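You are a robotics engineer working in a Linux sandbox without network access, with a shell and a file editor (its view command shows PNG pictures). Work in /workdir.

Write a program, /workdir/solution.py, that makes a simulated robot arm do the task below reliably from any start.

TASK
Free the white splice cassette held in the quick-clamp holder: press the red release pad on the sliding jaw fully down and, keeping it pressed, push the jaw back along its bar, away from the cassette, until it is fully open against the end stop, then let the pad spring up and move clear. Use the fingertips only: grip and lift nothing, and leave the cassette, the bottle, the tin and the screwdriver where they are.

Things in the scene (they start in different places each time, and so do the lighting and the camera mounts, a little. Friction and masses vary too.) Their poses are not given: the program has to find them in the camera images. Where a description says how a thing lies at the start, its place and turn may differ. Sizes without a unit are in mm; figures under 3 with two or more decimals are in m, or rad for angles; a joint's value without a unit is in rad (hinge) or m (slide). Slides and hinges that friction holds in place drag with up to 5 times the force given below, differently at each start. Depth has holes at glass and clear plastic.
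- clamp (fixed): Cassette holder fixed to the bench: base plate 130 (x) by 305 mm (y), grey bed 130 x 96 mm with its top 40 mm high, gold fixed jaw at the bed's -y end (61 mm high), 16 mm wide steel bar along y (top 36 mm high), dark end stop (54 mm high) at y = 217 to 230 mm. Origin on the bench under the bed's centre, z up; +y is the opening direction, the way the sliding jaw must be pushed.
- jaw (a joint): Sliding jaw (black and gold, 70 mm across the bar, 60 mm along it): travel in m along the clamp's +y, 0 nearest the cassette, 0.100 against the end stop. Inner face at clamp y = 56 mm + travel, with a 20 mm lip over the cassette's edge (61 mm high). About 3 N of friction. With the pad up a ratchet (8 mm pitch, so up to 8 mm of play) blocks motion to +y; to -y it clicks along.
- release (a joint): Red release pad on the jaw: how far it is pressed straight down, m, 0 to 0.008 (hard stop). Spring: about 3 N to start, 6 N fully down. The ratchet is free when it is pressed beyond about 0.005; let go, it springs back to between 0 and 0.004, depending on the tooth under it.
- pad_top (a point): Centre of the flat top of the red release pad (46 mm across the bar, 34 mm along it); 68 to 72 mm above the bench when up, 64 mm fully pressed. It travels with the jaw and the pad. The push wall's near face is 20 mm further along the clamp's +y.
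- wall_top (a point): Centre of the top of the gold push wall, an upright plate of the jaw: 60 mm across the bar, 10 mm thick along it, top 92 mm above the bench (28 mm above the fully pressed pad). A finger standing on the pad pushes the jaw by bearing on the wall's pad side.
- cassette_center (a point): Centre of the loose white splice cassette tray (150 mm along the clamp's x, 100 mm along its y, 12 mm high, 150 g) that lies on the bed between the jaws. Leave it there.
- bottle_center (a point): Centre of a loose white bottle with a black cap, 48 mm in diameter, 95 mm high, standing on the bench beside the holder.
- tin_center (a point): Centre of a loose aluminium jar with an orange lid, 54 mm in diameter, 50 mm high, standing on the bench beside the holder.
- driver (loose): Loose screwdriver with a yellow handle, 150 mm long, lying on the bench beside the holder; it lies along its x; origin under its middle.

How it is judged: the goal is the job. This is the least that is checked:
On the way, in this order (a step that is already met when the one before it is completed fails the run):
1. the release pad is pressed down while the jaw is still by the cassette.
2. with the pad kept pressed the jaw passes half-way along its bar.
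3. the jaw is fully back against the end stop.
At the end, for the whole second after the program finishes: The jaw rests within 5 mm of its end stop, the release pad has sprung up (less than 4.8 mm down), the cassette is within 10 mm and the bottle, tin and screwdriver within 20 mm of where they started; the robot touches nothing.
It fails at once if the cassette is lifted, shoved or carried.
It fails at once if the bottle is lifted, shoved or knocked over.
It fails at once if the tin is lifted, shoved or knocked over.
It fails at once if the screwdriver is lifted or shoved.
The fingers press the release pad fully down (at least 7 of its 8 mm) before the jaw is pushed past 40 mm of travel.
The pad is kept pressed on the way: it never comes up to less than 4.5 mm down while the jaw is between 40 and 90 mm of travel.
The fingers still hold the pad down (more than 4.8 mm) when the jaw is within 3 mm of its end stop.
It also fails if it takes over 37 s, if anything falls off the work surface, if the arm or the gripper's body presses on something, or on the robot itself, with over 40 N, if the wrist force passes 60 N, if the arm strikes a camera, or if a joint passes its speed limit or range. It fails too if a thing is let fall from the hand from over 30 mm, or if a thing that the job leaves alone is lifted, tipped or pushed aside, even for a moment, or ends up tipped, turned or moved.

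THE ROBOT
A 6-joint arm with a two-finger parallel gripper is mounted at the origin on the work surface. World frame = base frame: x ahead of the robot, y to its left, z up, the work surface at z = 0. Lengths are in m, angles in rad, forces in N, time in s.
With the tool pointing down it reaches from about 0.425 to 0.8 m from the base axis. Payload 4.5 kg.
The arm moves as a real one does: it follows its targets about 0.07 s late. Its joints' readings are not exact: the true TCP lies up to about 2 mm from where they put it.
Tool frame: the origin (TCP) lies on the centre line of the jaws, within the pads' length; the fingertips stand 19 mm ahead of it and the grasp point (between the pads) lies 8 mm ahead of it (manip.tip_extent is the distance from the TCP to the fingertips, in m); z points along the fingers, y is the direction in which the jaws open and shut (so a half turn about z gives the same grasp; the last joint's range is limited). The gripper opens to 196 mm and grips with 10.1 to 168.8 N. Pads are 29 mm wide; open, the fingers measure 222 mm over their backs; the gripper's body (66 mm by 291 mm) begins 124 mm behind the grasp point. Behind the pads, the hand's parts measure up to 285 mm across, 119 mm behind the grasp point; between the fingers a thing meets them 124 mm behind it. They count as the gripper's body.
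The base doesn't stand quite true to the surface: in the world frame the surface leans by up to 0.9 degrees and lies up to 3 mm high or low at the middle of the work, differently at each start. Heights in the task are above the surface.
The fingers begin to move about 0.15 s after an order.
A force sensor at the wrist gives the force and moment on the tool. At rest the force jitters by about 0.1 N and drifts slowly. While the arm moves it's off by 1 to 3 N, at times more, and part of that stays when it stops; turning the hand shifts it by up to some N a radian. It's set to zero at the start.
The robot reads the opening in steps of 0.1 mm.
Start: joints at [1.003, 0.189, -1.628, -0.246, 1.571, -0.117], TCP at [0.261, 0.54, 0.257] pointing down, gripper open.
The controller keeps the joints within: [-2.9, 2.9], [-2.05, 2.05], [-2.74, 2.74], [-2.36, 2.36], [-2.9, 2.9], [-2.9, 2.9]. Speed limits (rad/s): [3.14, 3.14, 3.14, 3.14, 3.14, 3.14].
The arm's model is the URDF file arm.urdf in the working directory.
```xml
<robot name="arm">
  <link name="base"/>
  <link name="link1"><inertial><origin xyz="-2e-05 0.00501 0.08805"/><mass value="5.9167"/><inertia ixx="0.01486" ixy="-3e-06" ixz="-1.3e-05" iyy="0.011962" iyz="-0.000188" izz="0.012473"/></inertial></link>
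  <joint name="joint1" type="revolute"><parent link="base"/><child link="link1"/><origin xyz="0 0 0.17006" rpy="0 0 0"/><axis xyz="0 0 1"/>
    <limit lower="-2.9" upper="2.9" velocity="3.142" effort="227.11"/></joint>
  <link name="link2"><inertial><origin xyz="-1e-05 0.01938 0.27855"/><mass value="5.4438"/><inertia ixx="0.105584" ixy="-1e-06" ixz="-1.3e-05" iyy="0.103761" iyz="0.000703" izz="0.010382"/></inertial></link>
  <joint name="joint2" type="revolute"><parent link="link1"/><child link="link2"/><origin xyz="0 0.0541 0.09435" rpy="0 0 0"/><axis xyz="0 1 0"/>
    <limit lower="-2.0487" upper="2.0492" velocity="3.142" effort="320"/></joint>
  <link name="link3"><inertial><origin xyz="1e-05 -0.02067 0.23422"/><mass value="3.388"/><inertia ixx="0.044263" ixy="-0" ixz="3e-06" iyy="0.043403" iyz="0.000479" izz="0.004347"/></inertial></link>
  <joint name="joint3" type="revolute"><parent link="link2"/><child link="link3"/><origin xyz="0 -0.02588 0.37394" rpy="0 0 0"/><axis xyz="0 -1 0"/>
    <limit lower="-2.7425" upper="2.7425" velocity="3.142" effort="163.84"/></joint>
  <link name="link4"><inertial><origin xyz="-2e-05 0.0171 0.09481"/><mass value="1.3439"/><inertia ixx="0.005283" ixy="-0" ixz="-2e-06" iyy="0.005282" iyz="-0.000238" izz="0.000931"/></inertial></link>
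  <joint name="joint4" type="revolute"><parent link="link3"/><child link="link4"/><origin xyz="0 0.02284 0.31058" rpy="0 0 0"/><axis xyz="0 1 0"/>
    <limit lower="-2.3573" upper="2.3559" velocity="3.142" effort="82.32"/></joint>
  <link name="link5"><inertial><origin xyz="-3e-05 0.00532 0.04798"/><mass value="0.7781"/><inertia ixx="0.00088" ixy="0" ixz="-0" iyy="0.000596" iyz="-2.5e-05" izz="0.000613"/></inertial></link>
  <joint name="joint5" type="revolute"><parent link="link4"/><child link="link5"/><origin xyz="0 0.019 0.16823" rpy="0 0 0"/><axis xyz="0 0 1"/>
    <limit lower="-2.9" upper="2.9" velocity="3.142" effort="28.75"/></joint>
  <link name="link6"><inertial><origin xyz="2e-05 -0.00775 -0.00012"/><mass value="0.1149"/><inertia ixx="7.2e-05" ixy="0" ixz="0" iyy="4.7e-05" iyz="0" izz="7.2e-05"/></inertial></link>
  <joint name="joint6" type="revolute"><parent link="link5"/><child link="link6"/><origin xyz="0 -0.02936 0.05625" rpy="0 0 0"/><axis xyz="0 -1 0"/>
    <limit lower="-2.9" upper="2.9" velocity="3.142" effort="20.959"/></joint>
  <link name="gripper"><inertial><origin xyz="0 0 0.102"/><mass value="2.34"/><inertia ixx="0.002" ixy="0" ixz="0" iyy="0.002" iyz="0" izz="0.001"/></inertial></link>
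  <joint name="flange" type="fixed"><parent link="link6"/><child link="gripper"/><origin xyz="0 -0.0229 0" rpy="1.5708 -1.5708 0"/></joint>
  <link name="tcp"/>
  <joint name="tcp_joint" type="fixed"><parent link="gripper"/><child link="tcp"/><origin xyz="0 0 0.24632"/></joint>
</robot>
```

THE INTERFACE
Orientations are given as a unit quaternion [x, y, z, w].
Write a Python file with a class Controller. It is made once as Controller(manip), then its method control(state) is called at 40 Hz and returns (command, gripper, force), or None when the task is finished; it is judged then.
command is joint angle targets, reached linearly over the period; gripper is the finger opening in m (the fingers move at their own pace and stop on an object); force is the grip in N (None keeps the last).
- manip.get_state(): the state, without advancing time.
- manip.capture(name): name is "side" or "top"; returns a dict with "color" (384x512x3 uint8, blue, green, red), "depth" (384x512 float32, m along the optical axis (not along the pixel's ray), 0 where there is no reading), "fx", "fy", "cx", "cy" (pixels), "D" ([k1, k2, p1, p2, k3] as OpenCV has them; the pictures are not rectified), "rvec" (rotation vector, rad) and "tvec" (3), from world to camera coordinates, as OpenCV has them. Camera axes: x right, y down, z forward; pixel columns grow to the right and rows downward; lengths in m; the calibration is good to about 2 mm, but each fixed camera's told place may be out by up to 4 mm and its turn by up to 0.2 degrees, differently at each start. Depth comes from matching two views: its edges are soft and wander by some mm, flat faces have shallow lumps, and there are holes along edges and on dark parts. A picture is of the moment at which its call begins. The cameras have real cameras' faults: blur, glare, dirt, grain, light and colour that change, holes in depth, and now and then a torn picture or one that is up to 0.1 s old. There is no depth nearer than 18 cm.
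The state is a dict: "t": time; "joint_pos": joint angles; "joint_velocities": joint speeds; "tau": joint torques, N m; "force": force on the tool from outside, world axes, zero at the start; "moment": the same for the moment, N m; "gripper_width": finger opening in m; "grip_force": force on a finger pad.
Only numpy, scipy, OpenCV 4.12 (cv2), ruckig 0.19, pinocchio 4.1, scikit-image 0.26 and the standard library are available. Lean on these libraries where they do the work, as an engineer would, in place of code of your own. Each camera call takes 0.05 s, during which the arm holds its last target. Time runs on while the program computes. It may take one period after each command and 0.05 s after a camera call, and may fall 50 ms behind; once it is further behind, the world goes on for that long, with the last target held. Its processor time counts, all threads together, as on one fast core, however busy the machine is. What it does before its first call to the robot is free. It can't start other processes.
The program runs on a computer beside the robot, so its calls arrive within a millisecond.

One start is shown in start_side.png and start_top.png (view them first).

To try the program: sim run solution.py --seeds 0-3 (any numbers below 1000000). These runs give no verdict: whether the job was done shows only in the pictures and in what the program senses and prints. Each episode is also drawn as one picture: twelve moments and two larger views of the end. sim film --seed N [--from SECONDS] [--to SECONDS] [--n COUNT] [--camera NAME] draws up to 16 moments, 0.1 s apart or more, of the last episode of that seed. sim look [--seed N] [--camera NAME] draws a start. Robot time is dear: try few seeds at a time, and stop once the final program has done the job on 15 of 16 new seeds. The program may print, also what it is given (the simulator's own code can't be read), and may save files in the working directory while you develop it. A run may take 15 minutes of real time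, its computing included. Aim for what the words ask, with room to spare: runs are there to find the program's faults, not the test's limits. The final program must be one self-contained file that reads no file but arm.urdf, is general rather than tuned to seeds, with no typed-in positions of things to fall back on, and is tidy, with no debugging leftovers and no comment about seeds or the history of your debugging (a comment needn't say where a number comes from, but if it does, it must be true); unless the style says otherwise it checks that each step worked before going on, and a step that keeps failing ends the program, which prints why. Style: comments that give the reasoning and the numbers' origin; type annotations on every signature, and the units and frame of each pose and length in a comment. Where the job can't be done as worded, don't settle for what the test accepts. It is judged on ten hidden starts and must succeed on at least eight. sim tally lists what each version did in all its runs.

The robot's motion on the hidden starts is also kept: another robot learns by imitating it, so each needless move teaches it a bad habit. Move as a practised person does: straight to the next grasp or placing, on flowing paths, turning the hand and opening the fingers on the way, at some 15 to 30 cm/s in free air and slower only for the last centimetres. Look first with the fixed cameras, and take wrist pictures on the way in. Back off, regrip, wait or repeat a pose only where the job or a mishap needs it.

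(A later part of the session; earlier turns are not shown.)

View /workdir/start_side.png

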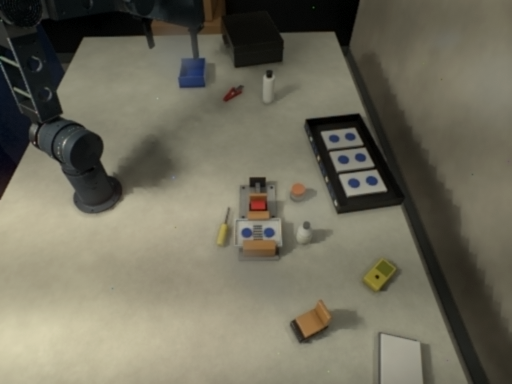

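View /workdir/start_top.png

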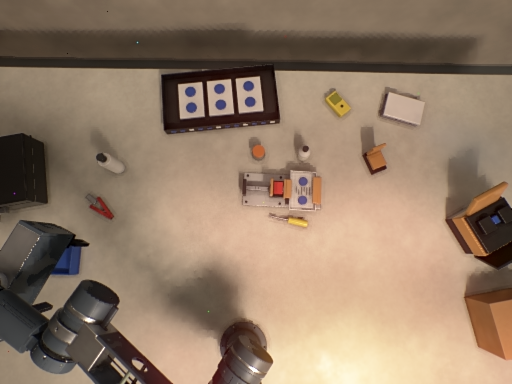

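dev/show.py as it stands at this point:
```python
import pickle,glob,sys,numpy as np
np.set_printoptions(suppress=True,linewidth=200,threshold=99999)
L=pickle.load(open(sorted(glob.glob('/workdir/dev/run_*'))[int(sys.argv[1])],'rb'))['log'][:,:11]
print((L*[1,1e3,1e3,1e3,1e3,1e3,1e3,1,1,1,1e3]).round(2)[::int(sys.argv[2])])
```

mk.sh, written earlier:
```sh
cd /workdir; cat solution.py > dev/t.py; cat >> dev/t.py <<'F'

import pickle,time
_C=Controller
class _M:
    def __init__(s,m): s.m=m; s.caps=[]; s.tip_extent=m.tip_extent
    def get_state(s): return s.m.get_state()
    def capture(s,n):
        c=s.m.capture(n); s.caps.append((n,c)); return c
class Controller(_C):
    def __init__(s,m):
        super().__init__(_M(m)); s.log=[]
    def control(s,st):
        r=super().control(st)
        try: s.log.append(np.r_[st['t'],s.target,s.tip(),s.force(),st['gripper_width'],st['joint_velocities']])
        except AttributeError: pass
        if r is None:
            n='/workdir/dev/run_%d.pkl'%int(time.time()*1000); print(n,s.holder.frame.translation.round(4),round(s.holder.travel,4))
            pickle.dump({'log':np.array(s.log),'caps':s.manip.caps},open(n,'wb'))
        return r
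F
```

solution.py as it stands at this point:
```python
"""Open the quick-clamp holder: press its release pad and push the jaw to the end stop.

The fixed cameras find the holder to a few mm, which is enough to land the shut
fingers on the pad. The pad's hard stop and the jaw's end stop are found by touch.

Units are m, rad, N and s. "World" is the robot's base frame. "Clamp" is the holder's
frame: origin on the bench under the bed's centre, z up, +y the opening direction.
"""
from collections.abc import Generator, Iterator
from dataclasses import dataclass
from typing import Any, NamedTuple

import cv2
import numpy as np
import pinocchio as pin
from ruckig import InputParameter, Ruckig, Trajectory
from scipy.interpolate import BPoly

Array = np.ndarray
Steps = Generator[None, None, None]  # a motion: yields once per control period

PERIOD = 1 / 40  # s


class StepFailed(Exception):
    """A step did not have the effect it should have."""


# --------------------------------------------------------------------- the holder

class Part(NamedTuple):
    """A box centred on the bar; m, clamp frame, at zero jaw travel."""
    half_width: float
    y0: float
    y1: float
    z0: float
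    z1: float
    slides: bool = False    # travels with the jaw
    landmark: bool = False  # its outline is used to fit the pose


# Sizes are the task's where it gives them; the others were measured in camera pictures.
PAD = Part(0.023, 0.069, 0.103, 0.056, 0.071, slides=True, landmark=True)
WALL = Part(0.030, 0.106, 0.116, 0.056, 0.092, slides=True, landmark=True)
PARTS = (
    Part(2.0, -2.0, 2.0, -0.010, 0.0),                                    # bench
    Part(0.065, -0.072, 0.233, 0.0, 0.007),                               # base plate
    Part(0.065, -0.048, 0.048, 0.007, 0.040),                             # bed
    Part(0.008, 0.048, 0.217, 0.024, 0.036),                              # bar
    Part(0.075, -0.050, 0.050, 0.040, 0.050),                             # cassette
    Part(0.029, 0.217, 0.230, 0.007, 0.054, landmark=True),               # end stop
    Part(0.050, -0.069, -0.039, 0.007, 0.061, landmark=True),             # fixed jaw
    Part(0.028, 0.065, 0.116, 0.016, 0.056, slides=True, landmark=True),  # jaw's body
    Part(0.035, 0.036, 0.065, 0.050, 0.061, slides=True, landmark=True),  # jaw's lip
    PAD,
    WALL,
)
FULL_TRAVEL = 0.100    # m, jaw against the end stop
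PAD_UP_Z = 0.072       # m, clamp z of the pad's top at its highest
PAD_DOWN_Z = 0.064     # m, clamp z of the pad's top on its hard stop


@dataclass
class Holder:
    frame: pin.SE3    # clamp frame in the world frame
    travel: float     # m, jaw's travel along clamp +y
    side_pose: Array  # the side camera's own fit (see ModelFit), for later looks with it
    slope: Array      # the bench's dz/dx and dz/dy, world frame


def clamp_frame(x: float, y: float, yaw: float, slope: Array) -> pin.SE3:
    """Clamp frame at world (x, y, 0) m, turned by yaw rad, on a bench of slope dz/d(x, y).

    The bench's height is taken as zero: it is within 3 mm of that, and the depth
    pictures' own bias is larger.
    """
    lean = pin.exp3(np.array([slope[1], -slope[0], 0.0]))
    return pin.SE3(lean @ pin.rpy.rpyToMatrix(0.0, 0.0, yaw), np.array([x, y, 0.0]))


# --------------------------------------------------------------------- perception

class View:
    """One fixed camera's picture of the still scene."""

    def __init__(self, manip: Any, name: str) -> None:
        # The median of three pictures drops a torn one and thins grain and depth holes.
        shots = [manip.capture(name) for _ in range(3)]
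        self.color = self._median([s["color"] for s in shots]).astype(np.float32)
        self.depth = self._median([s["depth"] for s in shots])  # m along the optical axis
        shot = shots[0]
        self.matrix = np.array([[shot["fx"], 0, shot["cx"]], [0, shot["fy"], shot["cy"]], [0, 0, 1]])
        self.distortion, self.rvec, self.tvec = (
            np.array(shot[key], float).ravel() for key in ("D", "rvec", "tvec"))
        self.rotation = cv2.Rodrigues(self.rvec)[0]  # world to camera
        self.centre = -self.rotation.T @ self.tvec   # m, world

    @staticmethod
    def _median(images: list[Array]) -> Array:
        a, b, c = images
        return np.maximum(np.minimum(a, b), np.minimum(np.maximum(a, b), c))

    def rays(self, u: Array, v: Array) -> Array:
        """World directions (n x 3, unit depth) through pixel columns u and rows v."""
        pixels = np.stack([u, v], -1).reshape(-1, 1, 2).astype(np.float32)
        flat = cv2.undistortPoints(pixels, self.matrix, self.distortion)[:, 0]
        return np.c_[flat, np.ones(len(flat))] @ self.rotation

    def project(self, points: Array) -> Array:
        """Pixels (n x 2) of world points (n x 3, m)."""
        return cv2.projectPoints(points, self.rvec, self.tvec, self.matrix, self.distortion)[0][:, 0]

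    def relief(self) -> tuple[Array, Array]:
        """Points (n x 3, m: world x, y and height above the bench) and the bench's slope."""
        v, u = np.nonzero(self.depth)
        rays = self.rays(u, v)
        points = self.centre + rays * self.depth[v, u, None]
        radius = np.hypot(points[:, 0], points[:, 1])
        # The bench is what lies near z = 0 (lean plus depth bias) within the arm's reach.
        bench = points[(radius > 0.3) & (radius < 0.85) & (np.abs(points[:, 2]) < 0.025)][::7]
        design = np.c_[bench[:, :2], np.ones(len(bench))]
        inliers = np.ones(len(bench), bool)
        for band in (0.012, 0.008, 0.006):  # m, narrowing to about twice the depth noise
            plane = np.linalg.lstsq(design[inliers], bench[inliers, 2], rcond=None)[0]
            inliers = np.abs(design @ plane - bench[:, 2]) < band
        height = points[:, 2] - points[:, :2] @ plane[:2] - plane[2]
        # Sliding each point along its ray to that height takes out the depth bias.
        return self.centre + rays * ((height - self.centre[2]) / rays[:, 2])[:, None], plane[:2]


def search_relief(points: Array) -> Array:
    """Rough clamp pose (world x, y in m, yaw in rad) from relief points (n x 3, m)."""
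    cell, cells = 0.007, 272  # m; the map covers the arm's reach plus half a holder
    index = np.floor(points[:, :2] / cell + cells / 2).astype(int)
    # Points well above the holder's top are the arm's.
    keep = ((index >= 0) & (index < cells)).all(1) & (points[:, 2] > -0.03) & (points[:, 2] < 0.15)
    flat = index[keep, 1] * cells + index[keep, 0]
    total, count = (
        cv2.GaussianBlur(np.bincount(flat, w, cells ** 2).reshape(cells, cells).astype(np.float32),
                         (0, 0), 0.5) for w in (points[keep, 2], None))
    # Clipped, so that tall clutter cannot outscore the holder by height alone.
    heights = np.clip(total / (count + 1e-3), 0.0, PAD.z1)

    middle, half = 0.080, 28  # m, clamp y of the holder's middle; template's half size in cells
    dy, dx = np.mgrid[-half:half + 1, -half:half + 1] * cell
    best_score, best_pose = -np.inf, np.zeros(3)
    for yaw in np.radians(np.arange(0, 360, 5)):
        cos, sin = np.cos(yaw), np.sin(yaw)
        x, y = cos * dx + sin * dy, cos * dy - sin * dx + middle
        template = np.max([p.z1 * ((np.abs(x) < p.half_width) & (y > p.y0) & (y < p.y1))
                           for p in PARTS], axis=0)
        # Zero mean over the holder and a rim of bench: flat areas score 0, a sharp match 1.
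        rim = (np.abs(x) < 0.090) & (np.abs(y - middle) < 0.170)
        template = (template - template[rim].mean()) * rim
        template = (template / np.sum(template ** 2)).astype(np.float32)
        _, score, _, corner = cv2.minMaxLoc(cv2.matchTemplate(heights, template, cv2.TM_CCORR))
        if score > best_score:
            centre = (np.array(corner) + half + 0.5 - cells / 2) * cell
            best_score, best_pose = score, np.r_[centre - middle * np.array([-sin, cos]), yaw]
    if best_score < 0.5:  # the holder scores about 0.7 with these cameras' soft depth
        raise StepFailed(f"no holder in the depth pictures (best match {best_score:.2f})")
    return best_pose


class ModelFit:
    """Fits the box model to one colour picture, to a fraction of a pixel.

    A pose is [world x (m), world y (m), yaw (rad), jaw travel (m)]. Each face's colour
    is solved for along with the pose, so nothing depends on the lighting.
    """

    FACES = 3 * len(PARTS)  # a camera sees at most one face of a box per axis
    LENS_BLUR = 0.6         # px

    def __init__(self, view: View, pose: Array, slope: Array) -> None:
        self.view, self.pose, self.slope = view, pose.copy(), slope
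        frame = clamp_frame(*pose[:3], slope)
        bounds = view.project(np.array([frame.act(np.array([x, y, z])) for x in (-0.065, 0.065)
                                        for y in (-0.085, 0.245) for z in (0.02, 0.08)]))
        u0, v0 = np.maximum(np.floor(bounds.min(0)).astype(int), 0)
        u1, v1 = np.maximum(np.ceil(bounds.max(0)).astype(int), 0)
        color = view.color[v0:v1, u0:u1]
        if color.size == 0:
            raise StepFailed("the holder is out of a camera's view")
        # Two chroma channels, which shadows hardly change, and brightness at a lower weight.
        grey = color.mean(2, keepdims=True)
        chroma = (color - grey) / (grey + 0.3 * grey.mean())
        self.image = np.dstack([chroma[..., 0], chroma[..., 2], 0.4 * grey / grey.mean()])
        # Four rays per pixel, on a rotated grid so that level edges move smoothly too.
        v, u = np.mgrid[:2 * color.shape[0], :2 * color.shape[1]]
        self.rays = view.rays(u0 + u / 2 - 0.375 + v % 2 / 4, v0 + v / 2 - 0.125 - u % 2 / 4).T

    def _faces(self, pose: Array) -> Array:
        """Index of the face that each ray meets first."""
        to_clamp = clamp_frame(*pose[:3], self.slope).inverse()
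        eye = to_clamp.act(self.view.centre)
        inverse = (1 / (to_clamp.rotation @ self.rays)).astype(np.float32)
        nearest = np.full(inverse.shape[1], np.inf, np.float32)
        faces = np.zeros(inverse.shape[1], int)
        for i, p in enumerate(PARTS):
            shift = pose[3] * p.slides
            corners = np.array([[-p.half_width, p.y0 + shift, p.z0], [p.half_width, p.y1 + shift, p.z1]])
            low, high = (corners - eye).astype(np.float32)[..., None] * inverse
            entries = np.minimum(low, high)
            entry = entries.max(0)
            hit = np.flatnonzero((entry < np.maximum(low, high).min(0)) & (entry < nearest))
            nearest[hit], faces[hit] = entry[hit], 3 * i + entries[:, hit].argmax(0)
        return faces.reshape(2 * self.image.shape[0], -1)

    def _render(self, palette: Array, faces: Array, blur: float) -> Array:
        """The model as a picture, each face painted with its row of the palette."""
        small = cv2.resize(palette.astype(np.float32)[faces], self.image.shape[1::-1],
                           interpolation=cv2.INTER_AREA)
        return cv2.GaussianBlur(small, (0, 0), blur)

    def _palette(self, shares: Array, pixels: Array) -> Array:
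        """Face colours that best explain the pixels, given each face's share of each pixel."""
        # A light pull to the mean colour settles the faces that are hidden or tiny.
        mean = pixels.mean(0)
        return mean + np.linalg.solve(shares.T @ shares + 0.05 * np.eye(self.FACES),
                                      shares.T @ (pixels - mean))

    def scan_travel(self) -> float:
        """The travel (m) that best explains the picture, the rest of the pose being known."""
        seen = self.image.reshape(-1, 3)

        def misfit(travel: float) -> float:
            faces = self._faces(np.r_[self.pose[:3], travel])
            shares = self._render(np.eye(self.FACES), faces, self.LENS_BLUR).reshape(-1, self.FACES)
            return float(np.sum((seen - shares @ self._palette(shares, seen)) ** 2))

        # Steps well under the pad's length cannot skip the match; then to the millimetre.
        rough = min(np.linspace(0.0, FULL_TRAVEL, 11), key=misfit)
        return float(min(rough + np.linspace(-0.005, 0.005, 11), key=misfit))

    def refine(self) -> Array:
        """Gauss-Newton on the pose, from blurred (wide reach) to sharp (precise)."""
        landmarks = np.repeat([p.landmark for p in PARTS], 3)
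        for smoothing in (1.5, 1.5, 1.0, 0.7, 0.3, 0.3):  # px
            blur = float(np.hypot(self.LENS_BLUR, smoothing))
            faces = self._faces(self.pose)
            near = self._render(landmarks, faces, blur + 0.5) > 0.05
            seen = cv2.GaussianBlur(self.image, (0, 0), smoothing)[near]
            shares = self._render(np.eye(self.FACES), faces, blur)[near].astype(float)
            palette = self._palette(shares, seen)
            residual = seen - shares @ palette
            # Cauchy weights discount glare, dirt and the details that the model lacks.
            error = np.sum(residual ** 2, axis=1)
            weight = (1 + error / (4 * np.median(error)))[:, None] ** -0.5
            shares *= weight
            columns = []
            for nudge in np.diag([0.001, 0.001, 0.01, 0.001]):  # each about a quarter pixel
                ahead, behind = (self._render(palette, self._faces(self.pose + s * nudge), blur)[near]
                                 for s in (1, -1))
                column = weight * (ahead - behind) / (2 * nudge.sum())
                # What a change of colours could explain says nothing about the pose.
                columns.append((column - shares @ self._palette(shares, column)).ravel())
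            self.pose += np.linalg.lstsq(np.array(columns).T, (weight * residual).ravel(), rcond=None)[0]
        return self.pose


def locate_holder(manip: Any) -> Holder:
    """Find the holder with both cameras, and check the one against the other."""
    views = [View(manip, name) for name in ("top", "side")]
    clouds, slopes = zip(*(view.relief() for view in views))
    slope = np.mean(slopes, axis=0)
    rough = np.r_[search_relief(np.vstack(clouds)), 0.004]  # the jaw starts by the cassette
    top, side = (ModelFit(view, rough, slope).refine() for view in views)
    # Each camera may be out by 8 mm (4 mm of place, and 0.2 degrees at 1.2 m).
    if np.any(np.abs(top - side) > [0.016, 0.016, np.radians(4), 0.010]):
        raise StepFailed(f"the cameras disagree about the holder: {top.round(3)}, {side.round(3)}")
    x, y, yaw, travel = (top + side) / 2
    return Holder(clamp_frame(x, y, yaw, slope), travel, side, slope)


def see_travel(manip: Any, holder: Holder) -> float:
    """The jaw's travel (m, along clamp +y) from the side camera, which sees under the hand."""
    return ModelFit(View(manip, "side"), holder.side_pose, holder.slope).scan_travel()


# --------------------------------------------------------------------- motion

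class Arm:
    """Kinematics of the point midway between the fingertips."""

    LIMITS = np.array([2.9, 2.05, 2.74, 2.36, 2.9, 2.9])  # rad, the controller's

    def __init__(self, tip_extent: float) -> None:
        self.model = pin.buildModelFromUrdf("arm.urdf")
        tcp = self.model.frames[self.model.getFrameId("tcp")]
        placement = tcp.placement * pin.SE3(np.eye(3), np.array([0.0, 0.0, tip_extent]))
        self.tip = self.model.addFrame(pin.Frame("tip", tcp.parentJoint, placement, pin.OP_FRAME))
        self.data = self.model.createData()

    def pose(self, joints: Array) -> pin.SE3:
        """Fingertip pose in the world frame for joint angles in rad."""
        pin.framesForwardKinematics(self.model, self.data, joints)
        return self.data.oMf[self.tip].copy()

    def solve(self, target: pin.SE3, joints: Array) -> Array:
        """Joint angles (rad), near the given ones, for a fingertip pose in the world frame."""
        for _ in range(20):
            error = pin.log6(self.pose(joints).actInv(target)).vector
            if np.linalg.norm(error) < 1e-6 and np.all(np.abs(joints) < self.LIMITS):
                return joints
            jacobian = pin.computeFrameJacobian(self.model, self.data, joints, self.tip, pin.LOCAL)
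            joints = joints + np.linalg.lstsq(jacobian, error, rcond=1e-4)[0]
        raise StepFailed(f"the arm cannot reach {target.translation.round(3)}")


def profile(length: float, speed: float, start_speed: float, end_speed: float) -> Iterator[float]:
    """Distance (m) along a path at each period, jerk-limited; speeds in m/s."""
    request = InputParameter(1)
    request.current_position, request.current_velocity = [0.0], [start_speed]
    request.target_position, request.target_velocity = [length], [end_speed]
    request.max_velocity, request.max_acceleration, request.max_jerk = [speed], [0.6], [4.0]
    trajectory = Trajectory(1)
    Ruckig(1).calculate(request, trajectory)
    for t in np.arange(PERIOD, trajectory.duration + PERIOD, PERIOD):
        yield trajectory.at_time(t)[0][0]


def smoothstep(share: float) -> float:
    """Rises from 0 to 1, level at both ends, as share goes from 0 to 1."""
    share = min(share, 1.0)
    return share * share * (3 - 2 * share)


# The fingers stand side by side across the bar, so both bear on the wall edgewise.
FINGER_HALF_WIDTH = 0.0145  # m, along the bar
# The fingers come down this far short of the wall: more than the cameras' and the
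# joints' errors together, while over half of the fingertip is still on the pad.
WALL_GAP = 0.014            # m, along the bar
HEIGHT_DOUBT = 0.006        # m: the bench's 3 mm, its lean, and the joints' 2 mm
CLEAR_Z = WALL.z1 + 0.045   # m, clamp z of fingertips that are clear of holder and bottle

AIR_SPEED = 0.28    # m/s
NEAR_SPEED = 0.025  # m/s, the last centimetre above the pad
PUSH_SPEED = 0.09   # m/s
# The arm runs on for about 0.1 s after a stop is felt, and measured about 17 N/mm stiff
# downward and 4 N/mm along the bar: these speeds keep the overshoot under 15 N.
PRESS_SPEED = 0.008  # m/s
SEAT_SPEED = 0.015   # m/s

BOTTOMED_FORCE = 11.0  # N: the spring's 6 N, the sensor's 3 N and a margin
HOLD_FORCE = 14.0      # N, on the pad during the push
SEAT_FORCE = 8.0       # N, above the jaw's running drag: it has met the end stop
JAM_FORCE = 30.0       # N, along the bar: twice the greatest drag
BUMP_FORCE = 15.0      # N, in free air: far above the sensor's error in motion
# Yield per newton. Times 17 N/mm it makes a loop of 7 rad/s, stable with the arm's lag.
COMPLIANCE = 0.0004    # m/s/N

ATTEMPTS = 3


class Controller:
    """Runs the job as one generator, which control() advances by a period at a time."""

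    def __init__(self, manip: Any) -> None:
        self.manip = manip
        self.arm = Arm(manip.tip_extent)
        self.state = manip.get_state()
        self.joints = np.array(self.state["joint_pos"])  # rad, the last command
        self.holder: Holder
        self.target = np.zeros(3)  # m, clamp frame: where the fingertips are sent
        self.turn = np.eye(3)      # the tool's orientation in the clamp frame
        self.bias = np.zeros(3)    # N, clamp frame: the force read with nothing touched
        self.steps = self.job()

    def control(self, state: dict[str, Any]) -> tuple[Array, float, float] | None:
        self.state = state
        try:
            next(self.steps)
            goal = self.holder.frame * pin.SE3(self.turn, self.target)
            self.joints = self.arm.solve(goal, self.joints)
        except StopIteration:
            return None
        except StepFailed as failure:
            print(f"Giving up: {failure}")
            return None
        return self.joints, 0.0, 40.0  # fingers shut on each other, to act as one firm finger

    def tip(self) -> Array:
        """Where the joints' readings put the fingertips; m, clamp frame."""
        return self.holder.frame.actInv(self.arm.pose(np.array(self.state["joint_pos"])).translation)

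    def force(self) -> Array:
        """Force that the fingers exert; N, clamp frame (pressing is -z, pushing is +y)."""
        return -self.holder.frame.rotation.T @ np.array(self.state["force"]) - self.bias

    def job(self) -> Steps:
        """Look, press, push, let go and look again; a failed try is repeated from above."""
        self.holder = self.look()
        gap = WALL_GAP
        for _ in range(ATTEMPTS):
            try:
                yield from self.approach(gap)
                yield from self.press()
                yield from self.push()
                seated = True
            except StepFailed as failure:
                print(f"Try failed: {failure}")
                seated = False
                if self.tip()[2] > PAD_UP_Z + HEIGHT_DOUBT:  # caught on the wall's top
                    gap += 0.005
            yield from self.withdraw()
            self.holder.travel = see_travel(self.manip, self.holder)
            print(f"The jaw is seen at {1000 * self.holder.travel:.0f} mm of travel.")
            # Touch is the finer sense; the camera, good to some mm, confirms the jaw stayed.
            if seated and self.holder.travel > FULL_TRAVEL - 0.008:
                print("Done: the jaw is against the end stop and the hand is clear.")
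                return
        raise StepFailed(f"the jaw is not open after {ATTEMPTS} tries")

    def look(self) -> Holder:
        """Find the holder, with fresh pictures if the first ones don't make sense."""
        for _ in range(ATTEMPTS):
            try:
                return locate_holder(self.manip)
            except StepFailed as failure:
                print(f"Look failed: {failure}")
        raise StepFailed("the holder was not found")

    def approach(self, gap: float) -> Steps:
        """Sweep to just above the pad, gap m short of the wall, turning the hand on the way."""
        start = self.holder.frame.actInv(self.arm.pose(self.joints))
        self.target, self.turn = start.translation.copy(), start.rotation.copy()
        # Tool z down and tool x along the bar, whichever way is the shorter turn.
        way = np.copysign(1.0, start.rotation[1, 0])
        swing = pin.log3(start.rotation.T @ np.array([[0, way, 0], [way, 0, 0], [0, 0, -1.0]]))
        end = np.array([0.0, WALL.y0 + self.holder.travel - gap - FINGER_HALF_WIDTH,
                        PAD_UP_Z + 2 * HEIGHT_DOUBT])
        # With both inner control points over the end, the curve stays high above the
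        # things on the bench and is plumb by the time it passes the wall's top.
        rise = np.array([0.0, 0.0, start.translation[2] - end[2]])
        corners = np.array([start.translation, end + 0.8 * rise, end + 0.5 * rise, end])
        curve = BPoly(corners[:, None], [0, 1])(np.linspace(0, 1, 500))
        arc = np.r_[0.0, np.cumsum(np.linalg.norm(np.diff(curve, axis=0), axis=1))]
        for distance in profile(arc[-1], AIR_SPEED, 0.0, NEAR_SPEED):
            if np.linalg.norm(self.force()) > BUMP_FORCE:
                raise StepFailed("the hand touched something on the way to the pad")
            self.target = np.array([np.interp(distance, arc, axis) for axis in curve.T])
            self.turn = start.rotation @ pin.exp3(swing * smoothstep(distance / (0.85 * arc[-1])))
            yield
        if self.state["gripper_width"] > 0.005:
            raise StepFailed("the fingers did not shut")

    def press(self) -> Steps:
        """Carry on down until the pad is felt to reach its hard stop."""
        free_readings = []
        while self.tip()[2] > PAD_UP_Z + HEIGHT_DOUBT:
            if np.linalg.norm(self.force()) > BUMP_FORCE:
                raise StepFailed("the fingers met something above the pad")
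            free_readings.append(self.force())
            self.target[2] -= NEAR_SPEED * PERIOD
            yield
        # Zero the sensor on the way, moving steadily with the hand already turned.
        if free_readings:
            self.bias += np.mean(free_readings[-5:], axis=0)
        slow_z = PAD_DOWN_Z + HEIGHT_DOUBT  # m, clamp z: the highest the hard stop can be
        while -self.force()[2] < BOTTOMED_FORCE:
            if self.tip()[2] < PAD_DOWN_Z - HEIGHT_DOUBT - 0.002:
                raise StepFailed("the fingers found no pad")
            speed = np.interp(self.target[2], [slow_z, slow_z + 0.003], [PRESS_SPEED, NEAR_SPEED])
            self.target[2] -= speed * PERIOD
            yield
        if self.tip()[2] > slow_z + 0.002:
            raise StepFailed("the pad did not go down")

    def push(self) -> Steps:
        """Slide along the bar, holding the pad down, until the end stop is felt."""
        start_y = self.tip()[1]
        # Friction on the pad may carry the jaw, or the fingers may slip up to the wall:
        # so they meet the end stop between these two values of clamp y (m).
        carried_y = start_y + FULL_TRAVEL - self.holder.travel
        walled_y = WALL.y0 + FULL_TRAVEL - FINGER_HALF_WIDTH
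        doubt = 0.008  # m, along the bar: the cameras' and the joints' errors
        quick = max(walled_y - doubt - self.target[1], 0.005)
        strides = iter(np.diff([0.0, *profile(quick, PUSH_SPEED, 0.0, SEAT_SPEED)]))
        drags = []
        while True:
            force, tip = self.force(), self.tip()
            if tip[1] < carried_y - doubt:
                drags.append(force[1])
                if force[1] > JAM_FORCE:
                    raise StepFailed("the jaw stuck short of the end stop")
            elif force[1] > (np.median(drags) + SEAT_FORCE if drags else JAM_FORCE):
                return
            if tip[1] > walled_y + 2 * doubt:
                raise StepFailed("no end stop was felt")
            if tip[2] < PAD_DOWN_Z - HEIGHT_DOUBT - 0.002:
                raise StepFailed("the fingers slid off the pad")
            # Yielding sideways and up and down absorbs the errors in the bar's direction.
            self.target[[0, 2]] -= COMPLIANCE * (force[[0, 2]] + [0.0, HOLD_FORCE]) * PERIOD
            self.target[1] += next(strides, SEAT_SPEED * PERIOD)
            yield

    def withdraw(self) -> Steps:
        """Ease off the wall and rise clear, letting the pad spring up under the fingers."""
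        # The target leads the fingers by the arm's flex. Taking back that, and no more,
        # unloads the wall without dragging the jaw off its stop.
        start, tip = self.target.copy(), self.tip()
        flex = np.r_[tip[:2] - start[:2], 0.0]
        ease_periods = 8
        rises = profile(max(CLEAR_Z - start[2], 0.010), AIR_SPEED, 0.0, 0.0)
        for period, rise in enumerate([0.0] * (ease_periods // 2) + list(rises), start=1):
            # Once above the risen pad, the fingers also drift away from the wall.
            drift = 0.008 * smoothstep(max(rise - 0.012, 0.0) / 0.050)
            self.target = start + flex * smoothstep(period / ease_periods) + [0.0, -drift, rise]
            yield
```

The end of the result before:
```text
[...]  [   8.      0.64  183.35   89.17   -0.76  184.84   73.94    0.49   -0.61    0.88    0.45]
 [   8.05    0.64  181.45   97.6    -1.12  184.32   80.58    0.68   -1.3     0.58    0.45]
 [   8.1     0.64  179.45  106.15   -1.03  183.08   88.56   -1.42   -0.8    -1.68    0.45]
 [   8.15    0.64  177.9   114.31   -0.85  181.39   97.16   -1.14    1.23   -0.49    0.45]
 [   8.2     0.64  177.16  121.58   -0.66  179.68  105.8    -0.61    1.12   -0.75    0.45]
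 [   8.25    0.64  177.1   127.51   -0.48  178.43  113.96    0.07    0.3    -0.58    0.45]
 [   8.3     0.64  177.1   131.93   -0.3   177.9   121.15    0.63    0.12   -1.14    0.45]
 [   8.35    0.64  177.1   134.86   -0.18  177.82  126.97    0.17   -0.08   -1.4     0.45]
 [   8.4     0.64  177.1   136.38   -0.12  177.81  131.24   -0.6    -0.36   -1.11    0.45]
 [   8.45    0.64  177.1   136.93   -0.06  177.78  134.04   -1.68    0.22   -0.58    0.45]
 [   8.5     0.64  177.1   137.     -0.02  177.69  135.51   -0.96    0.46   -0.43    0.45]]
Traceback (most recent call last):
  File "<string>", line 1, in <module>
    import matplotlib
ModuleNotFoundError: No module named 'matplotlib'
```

```bash
cd /workdir; cat > dev/end.py <<'E'
import sys,pickle,glob,numpy as np,cv2
sys.path.insert(0,'/workdir'); import solution as S
np.set_printoptions(suppress=True,linewidth=200)
class M:
    def __init__(s,c): s.c=list(c)
    def capture(s,n): return s.c.pop(0)[1]
rows=[]
for f in sorted(glob.glob('dev/run_*'))[int(sys.argv[1]):]:
    d=pickle.load(open(f,'rb'));m=M(d['caps']);h=S.locate_holder(m)
    row=[]
    for k in (3,6):
        v=S.View(M(d['caps'][k:]),'side');F=S.ModelFit(v,h.side_pose,h.slope);t=F.scan_travel()
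        fr=S.clamp_frame(*h.side_pose[:3],h.slope)
        c=v.project(fr.act(np.array([0,.09,.04]))[None])[0].astype(int)
        im=cv2.resize(v.color[c[1]-50:c[1]+50,c[0]-40:c[0]+40],None,fx=8,fy=8,interpolation=cv2.INTER_CUBIC);im=(im/np.percentile(im,98)*255).clip(0,255).astype(np.uint8)
        for p in S.PARTS[5:]:
            sh=p.slides*(t if k==3 else .1)
            q=v.project(np.array([fr.act(np.array([x,y+sh,p.z1])) for x,y in[(-p.half_width,p.y0),(p.half_width,p.y0),(p.half_width,p.y1),(-p.half_width,p.y1)]]))
            cv2.polylines(im,[np.round((q-c+[40,50]+.5)*8-.5).astype(np.int32)],True,(0,255,0))
        row.append(im);F.pose[3]=t
        print(k,round(h.travel,4),h.side_pose.round(4),t,F.refine().round(4))
    rows.append(np.hstack(row))
cv2.imwrite('dev/a.png',np.vstack(rows))
E
python3 dev/end.py -2; python3 dev/show.py -2 2 | tail -n 42
```

View /workdir/dev/a.png

View /workdir/pics/film_12_3.png

```text
3 -0.0003 [ 0.5424 -0.1173  0.0317 -0.0009] -0.002 [ 0.5425 -0.1184  0.0321 -0.0001]
6 -0.0003 [ 0.5424 -0.1173  0.0317 -0.0009] 0.093 [ 0.5427 -0.12    0.0364  0.0966]
3 0.0029 [ 0.5221 -0.0959  5.687   0.0044] 0.003 [ 0.5217 -0.0971  5.6911  0.0035]
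6 0.0029 [ 0.5221 -0.0959  5.687   0.0044] 0.094 [ 0.5219 -0.0969  5.6828  0.0967]
 [   6.36   -1.3   155.93   63.05    0.18  142.99   64.12   -0.74   11.87  -10.47    0.45]
 [   6.41   -1.23  160.43   62.95    0.13  147.46   64.13   -4.68   11.56   -8.85    0.45]
 [   6.46   -1.11  164.93   62.78    0.07  151.97   64.17   -5.95   12.57   -4.35    0.45]
 [   6.51   -1.    169.43   62.62    0.11  156.48   64.13   -4.4    13.05   -7.54    0.45]
 [   6.56   -0.99  173.83   62.57    0.18  160.96   64.07    0.89   11.37  -13.03    0.45]
 [   6.61   -1.07  177.69   62.59    0.23  165.42   64.04    3.98   12.06  -14.18    0.45]
 [   6.66   -1.14  180.53   62.6     0.23  169.72   64.03    3.96   12.29  -14.06    0.45]
 [   6.71   -1.22  182.21   62.59    0.22  173.44   64.04    3.7    12.71  -14.01    0.45]
 [   6.76   -1.24  183.19   62.56    0.2   176.13   64.04    0.53   11.31  -11.84    0.45]
 [   6.81   -1.25  183.94   62.49    0.2   177.78   64.04   -0.03   10.89  -10.48    0.45]
 [   6.86   -1.26  184.69   62.44    0.2   178.79   64.02    0.34   10.86  -12.23    0.45]
 [   6.91   -1.28  185.44   62.42    0.21  179.56   64.01    1.74   11.82  -13.31    0.45]
 [   6.96   -1.32  186.19   62.42    0.22  180.29   64.01    2.02   11.32  -14.17    0.45]
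 [   7.01   -1.35  186.94   62.41    0.21  181.01   64.01    1.06   12.06  -13.49    0.45]
 [   7.06   -1.35  187.69   62.39    0.2   181.74   64.01    0.35   12.15  -12.76    0.45]
 [   7.11   -1.37  188.44   62.38    0.21  182.48   64.01    0.96   11.4   -13.5     0.45]
 [   7.16   -1.4   189.19   62.38    0.21  183.22   64.01    1.34   11.43  -13.24    0.45]
 [   7.21   -1.43  189.94   62.35    0.21  183.96   64.      1.28   12.27  -13.01    0.45]
 [   7.26   -1.44  190.69   62.33    0.2   184.7    64.      0.92   12.39  -13.1     0.45]
 [   7.31   -1.46  191.44   62.32    0.21  185.45   64.      1.13   12.32  -13.71    0.45]
 [   7.36   -1.49  192.19   62.32    0.21  186.19   64.      1.6    12.25  -14.      0.45]
 [   7.41   -1.51  192.94   62.31    0.21  186.39   64.      1.14   17.84  -13.87    0.45]
 [   7.46   -1.44  193.02   62.31    0.21  186.39   64.01    1.53   20.04  -14.49    0.45]
 [   7.51   -0.97  191.13   62.31    0.22  186.37   64.02    3.04   20.03  -15.      0.45]
 [   7.56   -0.34  188.58   62.32    0.3   186.33   63.99    8.57   14.33  -19.26    0.45]
 [   7.61    0.13  186.69   62.59    0.46  186.34   63.87   12.82    7.64  -22.9     0.45]
 [   7.66    0.21  186.39   63.61    0.69  186.35   63.81   14.75    2.55  -25.24    0.45]
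 [   7.71    0.21  186.39   65.87    0.71  186.3    63.82   13.91    0.35  -25.4     0.45]
 [   7.76    0.21  186.39   69.62    0.26  186.11   64.22    1.6     4.2    -5.53    0.45]
 [   7.81    0.21  186.39   74.87    0.05  186.06   66.13   -1.91    1.03   -4.17    0.45]
 [   7.86    0.21  185.93   81.58   -0.03  186.09   69.87   -0.59    0.4    -0.19    0.45]
 [   7.91    0.21  184.64   89.4    -0.89  186.35   74.5     1.1    -0.44    1.08    0.45]
 [   7.96    0.21  182.75   97.82   -1.31  185.87   80.88   -0.69   -2.03    0.55    0.45]
 [   8.01    0.21  180.74  106.35   -1.2   184.56   88.74    1.38   -1.7    -0.37    0.45]
 [   8.06    0.21  179.19  114.49   -0.96  182.76   97.29    1.54   -2.9     0.14    0.45]
 [   8.11    0.21  178.45  121.73   -0.72  180.95  105.87    0.17   -0.21   -1.03    0.45]
 [   8.16    0.21  178.39  127.62   -0.52  179.6   113.97   -1.22    1.11   -0.55    0.45]
 [   8.21    0.21  178.39  132.02   -0.33  178.96  121.08    0.06   -1.15    0.16    0.45]
 [   8.26    0.21  178.39  134.91   -0.21  178.79  126.82    0.85    0.34   -1.41    0.45]
 [   8.31    0.21  178.39  136.4    -0.15  178.76  131.02    1.     -0.84   -1.91    0.45]
 [   8.36    0.21  178.39  136.93   -0.15  178.72  133.77    0.69    0.12   -1.06    0.45]
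 [   8.41    0.21  178.39  137.     -0.15  178.64  135.25   -0.17   -0.19   -1.17    0.45]]
```

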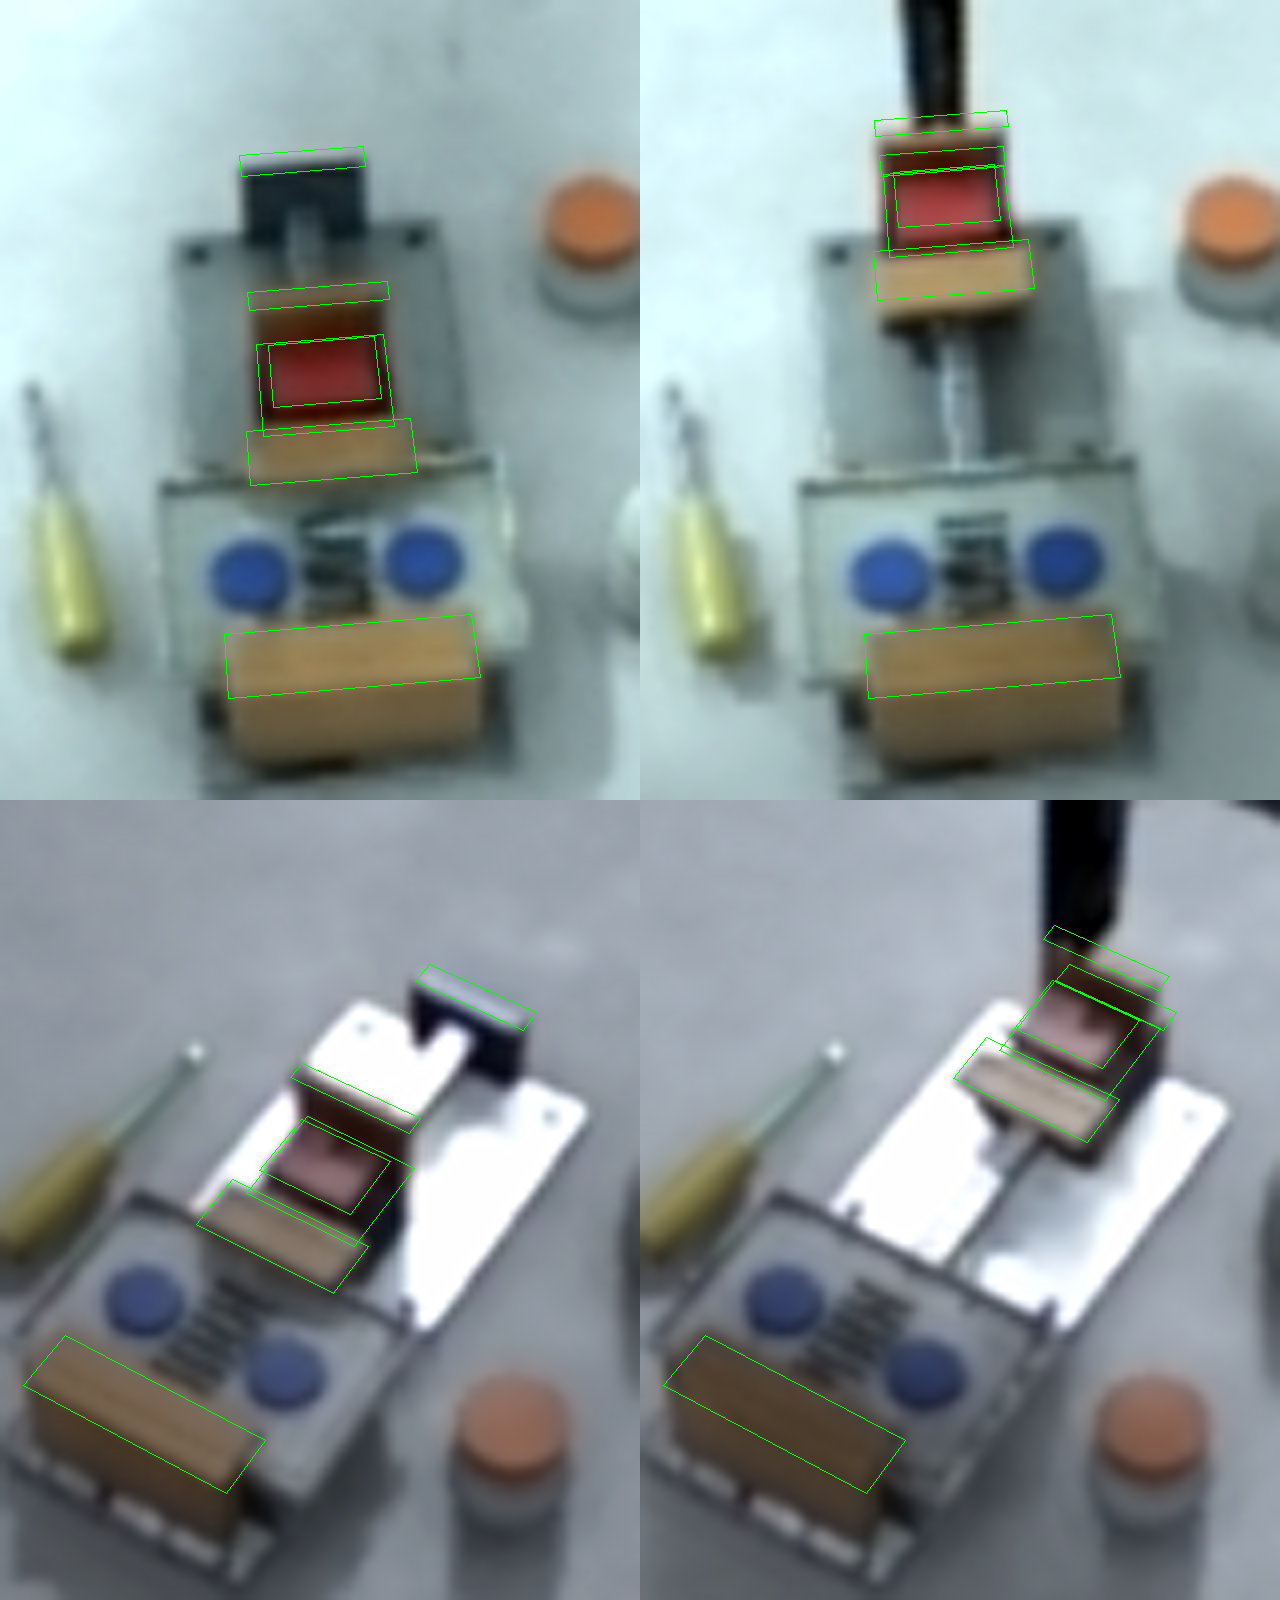

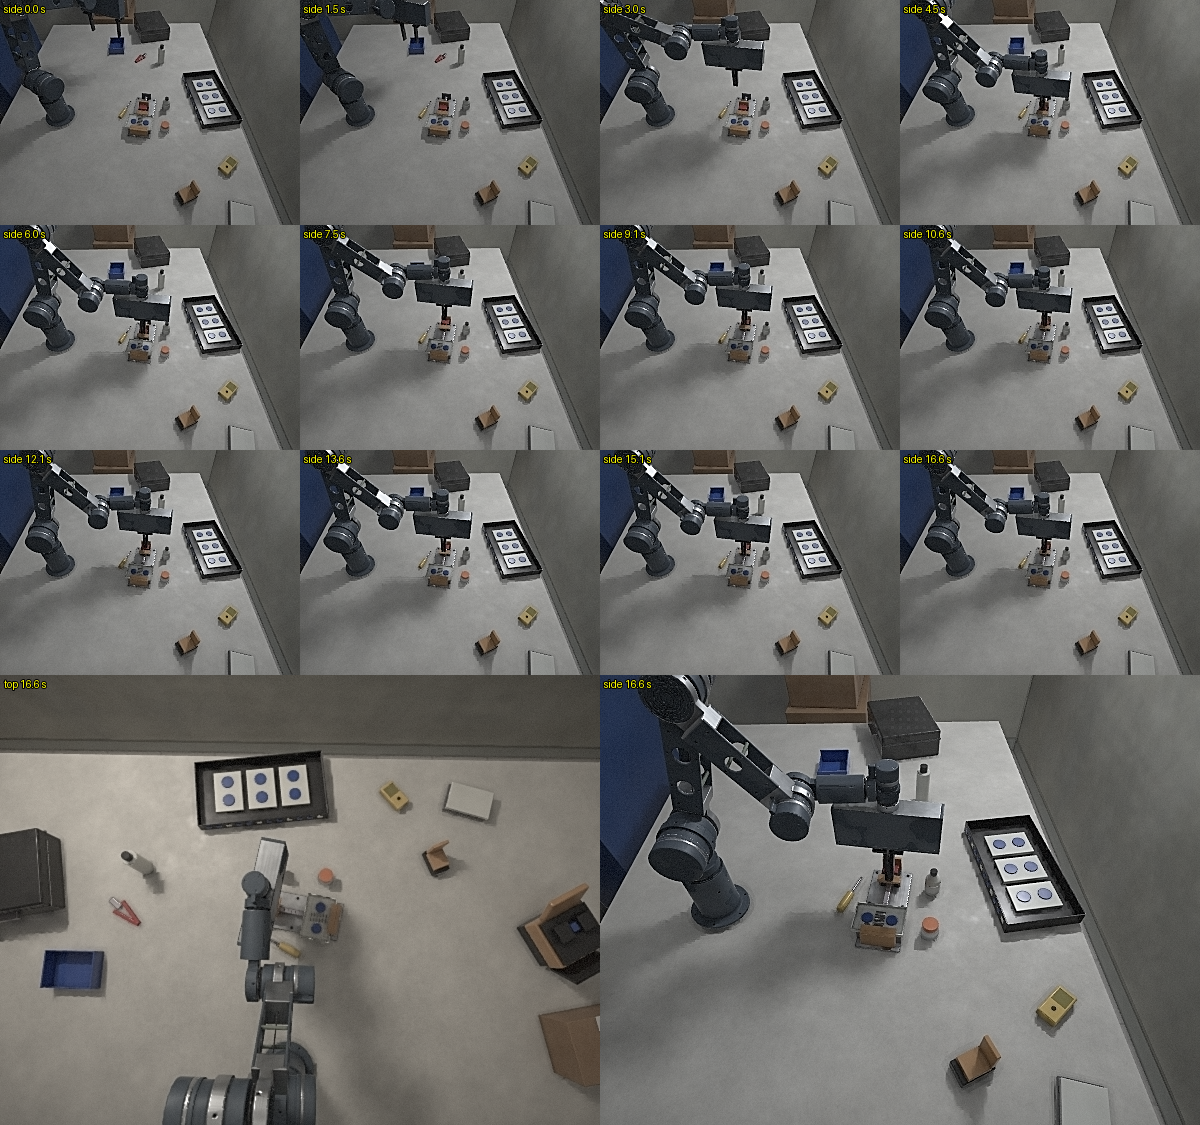

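```bash
cd /workdir; python3 - <<'E'
s=open('solution.py').read()
def rep(a,b):
    global s
    assert s.count(a)==1,a
    s=s.replace(a,b)
def cut(a,b,new=''):
    global s
    i=s.index(a);j=s.index(b,i) if b else len(s);s=s[:i]+new+s[j:]
rep("Part(0.050, -0.069, -0.039,","Part(0.050, -0.066, -0.036,")
cut("    frame: pin.SE3    #","\n\ndef clamp_frame",'''    frame: pin.SE3  # clamp frame in the world frame
    travel: float   # m, jaw's travel along clamp +y
''')
cut("    def scan_travel","    def refine")
cut("    return Holder(clamp_frame","\n\n# ------","    return Holder(clamp_frame(x, y, yaw, slope), travel)\n")
cut("    def job(","    def look(",'''    def job(self) -> Steps:
        """Look, press, push and let go; a failed try is repeated from above the pad."""
        self.holder = self.look()
        for _ in range(ATTEMPTS):
            try:
                yield from self.approach()
                yield from self.press()
                yield from self.push()
                break
            except StepFailed as failure:
                print(f"Try failed: {failure}")
                yield from self.withdraw()
        else:
            raise StepFailed(f"the jaw is not open after {ATTEMPTS} tries")
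        yield from self.withdraw()
        print("Done: the jaw met its end stop with the pad held down, and the hand is clear.")

''')
rep('''def approach(self, gap: float) -> Steps:
        """Sweep to just above the pad, gap m short of the wall, turning the hand on the way."""''','''def approach(self) -> Steps:
        """Sweep to just above the pad, turning the hand and shutting the fingers on the way."""''')
rep("travel - gap - FINGER","travel - WALL_GAP - FINGER")
cut("        slow_z = PAD_DOWN_Z",None,'''        slow_z = PAD_DOWN_Z + HEIGHT_DOUBT  # m, clamp z: the highest the hard stop can be
        stroke = []  # fingertips' clamp z (m) and pressing force (N) on the way down
        while -self.force()[2] < BOTTOMED_FORCE:
            if self.tip()[2] < LOWEST_Z:
                raise StepFailed("the fingers found no pad")
            stroke.append((self.tip()[2], -self.force()[2]))
            speed = np.interp(self.target[2], [slow_z, slow_z + 0.003], [PRESS_SPEED, NEAR_SPEED])
            self.target[2] -= speed * PERIOD
            yield
        # The jaw's lip is only 3 mm lower than the pressed pad, so height alone can't tell
        # them apart. The spring can: 1 to 3 mm above the hard stop it gives about 5 N.
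        bottom = self.tip()[2]
        spring = [force for z, force in stroke if 0.001 < z - bottom < 0.003]
        if not spring or np.median(spring) < 2.5:
            raise StepFailed("the fingers met something hard without feeling the pad's spring")

    def push(self) -> Steps:
        """Slide along the bar, holding the pad down, until the end stop is felt."""
        start = self.tip()
        # Friction on the pad may carry the jaw, or the fingers may slip up to the wall:
        # so they meet the end stop between these two values of clamp y (m).
        carried_y = start[1] + FULL_TRAVEL - self.holder.travel
        walled_y = WALL.y0 + FULL_TRAVEL - FINGER_HALF_WIDTH
        quick = max(walled_y - BAR_DOUBT - self.target[1], 0.005)
        strides = iter(np.diff([0.0, *profile(quick, PUSH_SPEED, 0.0, SEAT_SPEED)]))
        drags = []  # N, while the jaw is surely still running
        while True:
            force, tip = self.force(), self.tip()
            # Should this try fail, the next starts from here: the wall is no nearer than this.
            self.holder.travel = max(self.holder.travel, tip[1] + FINGER_HALF_WIDTH - WALL.y0)
            # Half a millimetre of flex is usual; the ratchet bites at 3 mm.
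            if not -0.003 < tip[2] - start[2] < 0.002:
                raise StepFailed("the fingers lost their footing on the pad")
            if tip[1] > walled_y + 2 * BAR_DOUBT:
                raise StepFailed("no end stop was felt")
            if tip[1] < carried_y - BAR_DOUBT:
                drags.append(force[1])
                if force[1] > JAM_FORCE:
                    raise StepFailed("the jaw stuck short of the end stop")
            elif force[1] > (np.median(drags[-20:]) + SEAT_FORCE if len(drags) >= 20 else JAM_FORCE):
                return
            # Yielding sideways and up and down absorbs the errors in the bar's direction.
            self.target[[0, 2]] -= COMPLIANCE * (force[[0, 2]] + [0.0, HOLD_FORCE]) * PERIOD
            self.target[1] += next(strides, SEAT_SPEED * PERIOD)
            yield

    def withdraw(self) -> Steps:
        """Ease off the wall and rise clear, letting the pad spring up under the fingers."""
        # The target leads the fingers by the arm's flex. Taking back that, and no more,
        # unloads the wall without dragging the jaw off its stop.
        start, flex = self.target.copy(), self.target - self.tip()
        ease_periods = 8  # the rise begins half-way through them
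        rises = profile(max(CLEAR_Z - start[2], 0.010), AIR_SPEED, 0.0, 0.0)
        for period, rise in enumerate([0.0] * (ease_periods // 2) + list(rises), start=1):
            # Once above the risen pad, the fingers also drift away from the wall.
            drift = 0.008 * smoothstep((rise - 0.015) / 0.050)
            self.target = start - flex * smoothstep(period / ease_periods) + [0.0, -drift, rise]
            yield
        if self.tip()[2] < WALL.z1 + HEIGHT_DOUBT or np.linalg.norm(self.force()) > BOTTOMED_FORCE:
            raise StepFailed("the hand did not come clear")
''')
rep("share = min(share, 1.0)","share = min(max(share, 0.0), 1.0)")
rep("CLEAR_Z = WALL","BAR_DOUBT = 0.008           # m, along the bar: the cameras' and the joints' errors\nLOWEST_Z = PAD_DOWN_Z - HEIGHT_DOUBT - 0.002  # m, clamp z: no pad is lower than this\nCLEAR_Z = WALL")
rep("PUSH_SPEED = 0.09 ","PUSH_SPEED = 0.08 ")
rep("HOLD_FORCE = 14.0","HOLD_FORCE = 15.0")
open('solution.py','w').write(s)
s=open('dev/mk.sh').read()
s=s.replace("        if r is None:\n","        if r is None:\n            [s.manip.capture('side') for _ in range(3)]\n")
open('dev/mk.sh','w').write(s)
E
cat > dev/chk.py <<'E'
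import sys,pickle,glob,numpy as np,cv2,time
sys.path.insert(0,'/workdir'); import solution as S
np.set_printoptions(suppress=True,linewidth=200,legacy='1.25')
class M:
    def __init__(s,c): s.c=list(c)
    def capture(s,n): return s.c.pop(0)[1]
U=np.array([1e3,1e3,57.3,1e3])
for f in sorted(glob.glob('dev/cap_*')):
    c=pickle.load(open(f,'rb'))['caps'];c=c[0::2]+c[1::2];m=M(c);t=time.process_time()
    V=[S.View(m,n) for n in 'ts'];cl,sl=zip(*(v.relief() for v in V));sl=np.mean(sl,0);t1=time.process_time()
    r=np.r_[S.search_relief(np.vstack(cl)),.004];t2=time.process_time()
    F=[S.ModelFit(v,r,sl) for v in V];a,b=[x.refine().copy() for x in F];t3=time.process_time();a2,b2=[x.refine() for x in F]
    print(((a+b)/2*U).round(1),((a-b)*U).round(1),((r-(a+b)/2)*U).round(1),((a2-a)*U).round(1),((b2-b)*U).round(1),np.diff([t,t1,t2,t3]).round(2))
E
OMP_NUM_THREADS=1 OPENBLAS_NUM_THREADS=1 python3 dev/chk.py
```

```text
[ 540.5 -114.8    2.2    1.8] [-3.9  7.7  0.7  2.9] [2.  3.6 2.8 2.2] [-0.1  0.1 -0.1 -0.1] [ 0.  -1.5 -0.   1.3] [0.26 0.25 0.66]
[520.1 -96.5 325.7   6. ] [-1.8  1.1 -0.3  0.3] [ 4.5  6.4 -0.6 -2. ] [-0.3 -0.6  0.   0.8] [-0.6 -0.7  0.1 -0.3] [0.15 0.17 0.83]
[493.6 -97.8 349.8  11. ] [-2.6  2.9  0.7  1.3] [-0.   1.5  0.2 -7. ] [-0.  -0.1  0.   0.2] [ 0.  -0.6  0.1  0.6] [0.12 0.16 0.52]
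[ 496.8 -111.1  340.3    3. ] [ 0.9  1.6 -1.5  6. ] [-2.7  4.5 -0.3  1. ] [ 1.2  0.2 -0.1 -5.6] [ 0.  -0.3 -0.   0.2] [0.08 0.16 0.59]
[460.6 -57.2 345.9   0.9] [-3.8 -4.6  0.3 -0.8] [-1.8  4.4 -0.8  3.1] [ 0.3 -0.1  0.1 -0. ] [ 0.2  0.4  0.  -0.7] [0.16 0.22 0.83]
[ 545.3 -127.4  345.    11.4] [-2.2 -0.2 -0.5 -0.9] [ 4.5  4.6 -0.  -7.4] [-0.1 -0.1 -0.1  0.2] [-0.2 -0.5 -0.   0.6] [0.11 0.22 0.79]
[561.5  -0.   15.8   1.9] [-0.4 -0.6 -0.5  0.3] [ 1.7  3.3 -0.8  2.1] [ 0.2 -0.4  0.   0.5] [-0.6 -1.1 -0.3  0.7] [0.12 0.21 0.75]
[582.2  20.5   1.5   0.9] [ 0.9 -2.9  0.9 -0.5] [ 2.3  1.  -1.5  3.1] [-0.1  0.2 -0.1 -0.3] [ 0.   0.1  0.  -0.2] [0.11 0.24 0.5 ]
```

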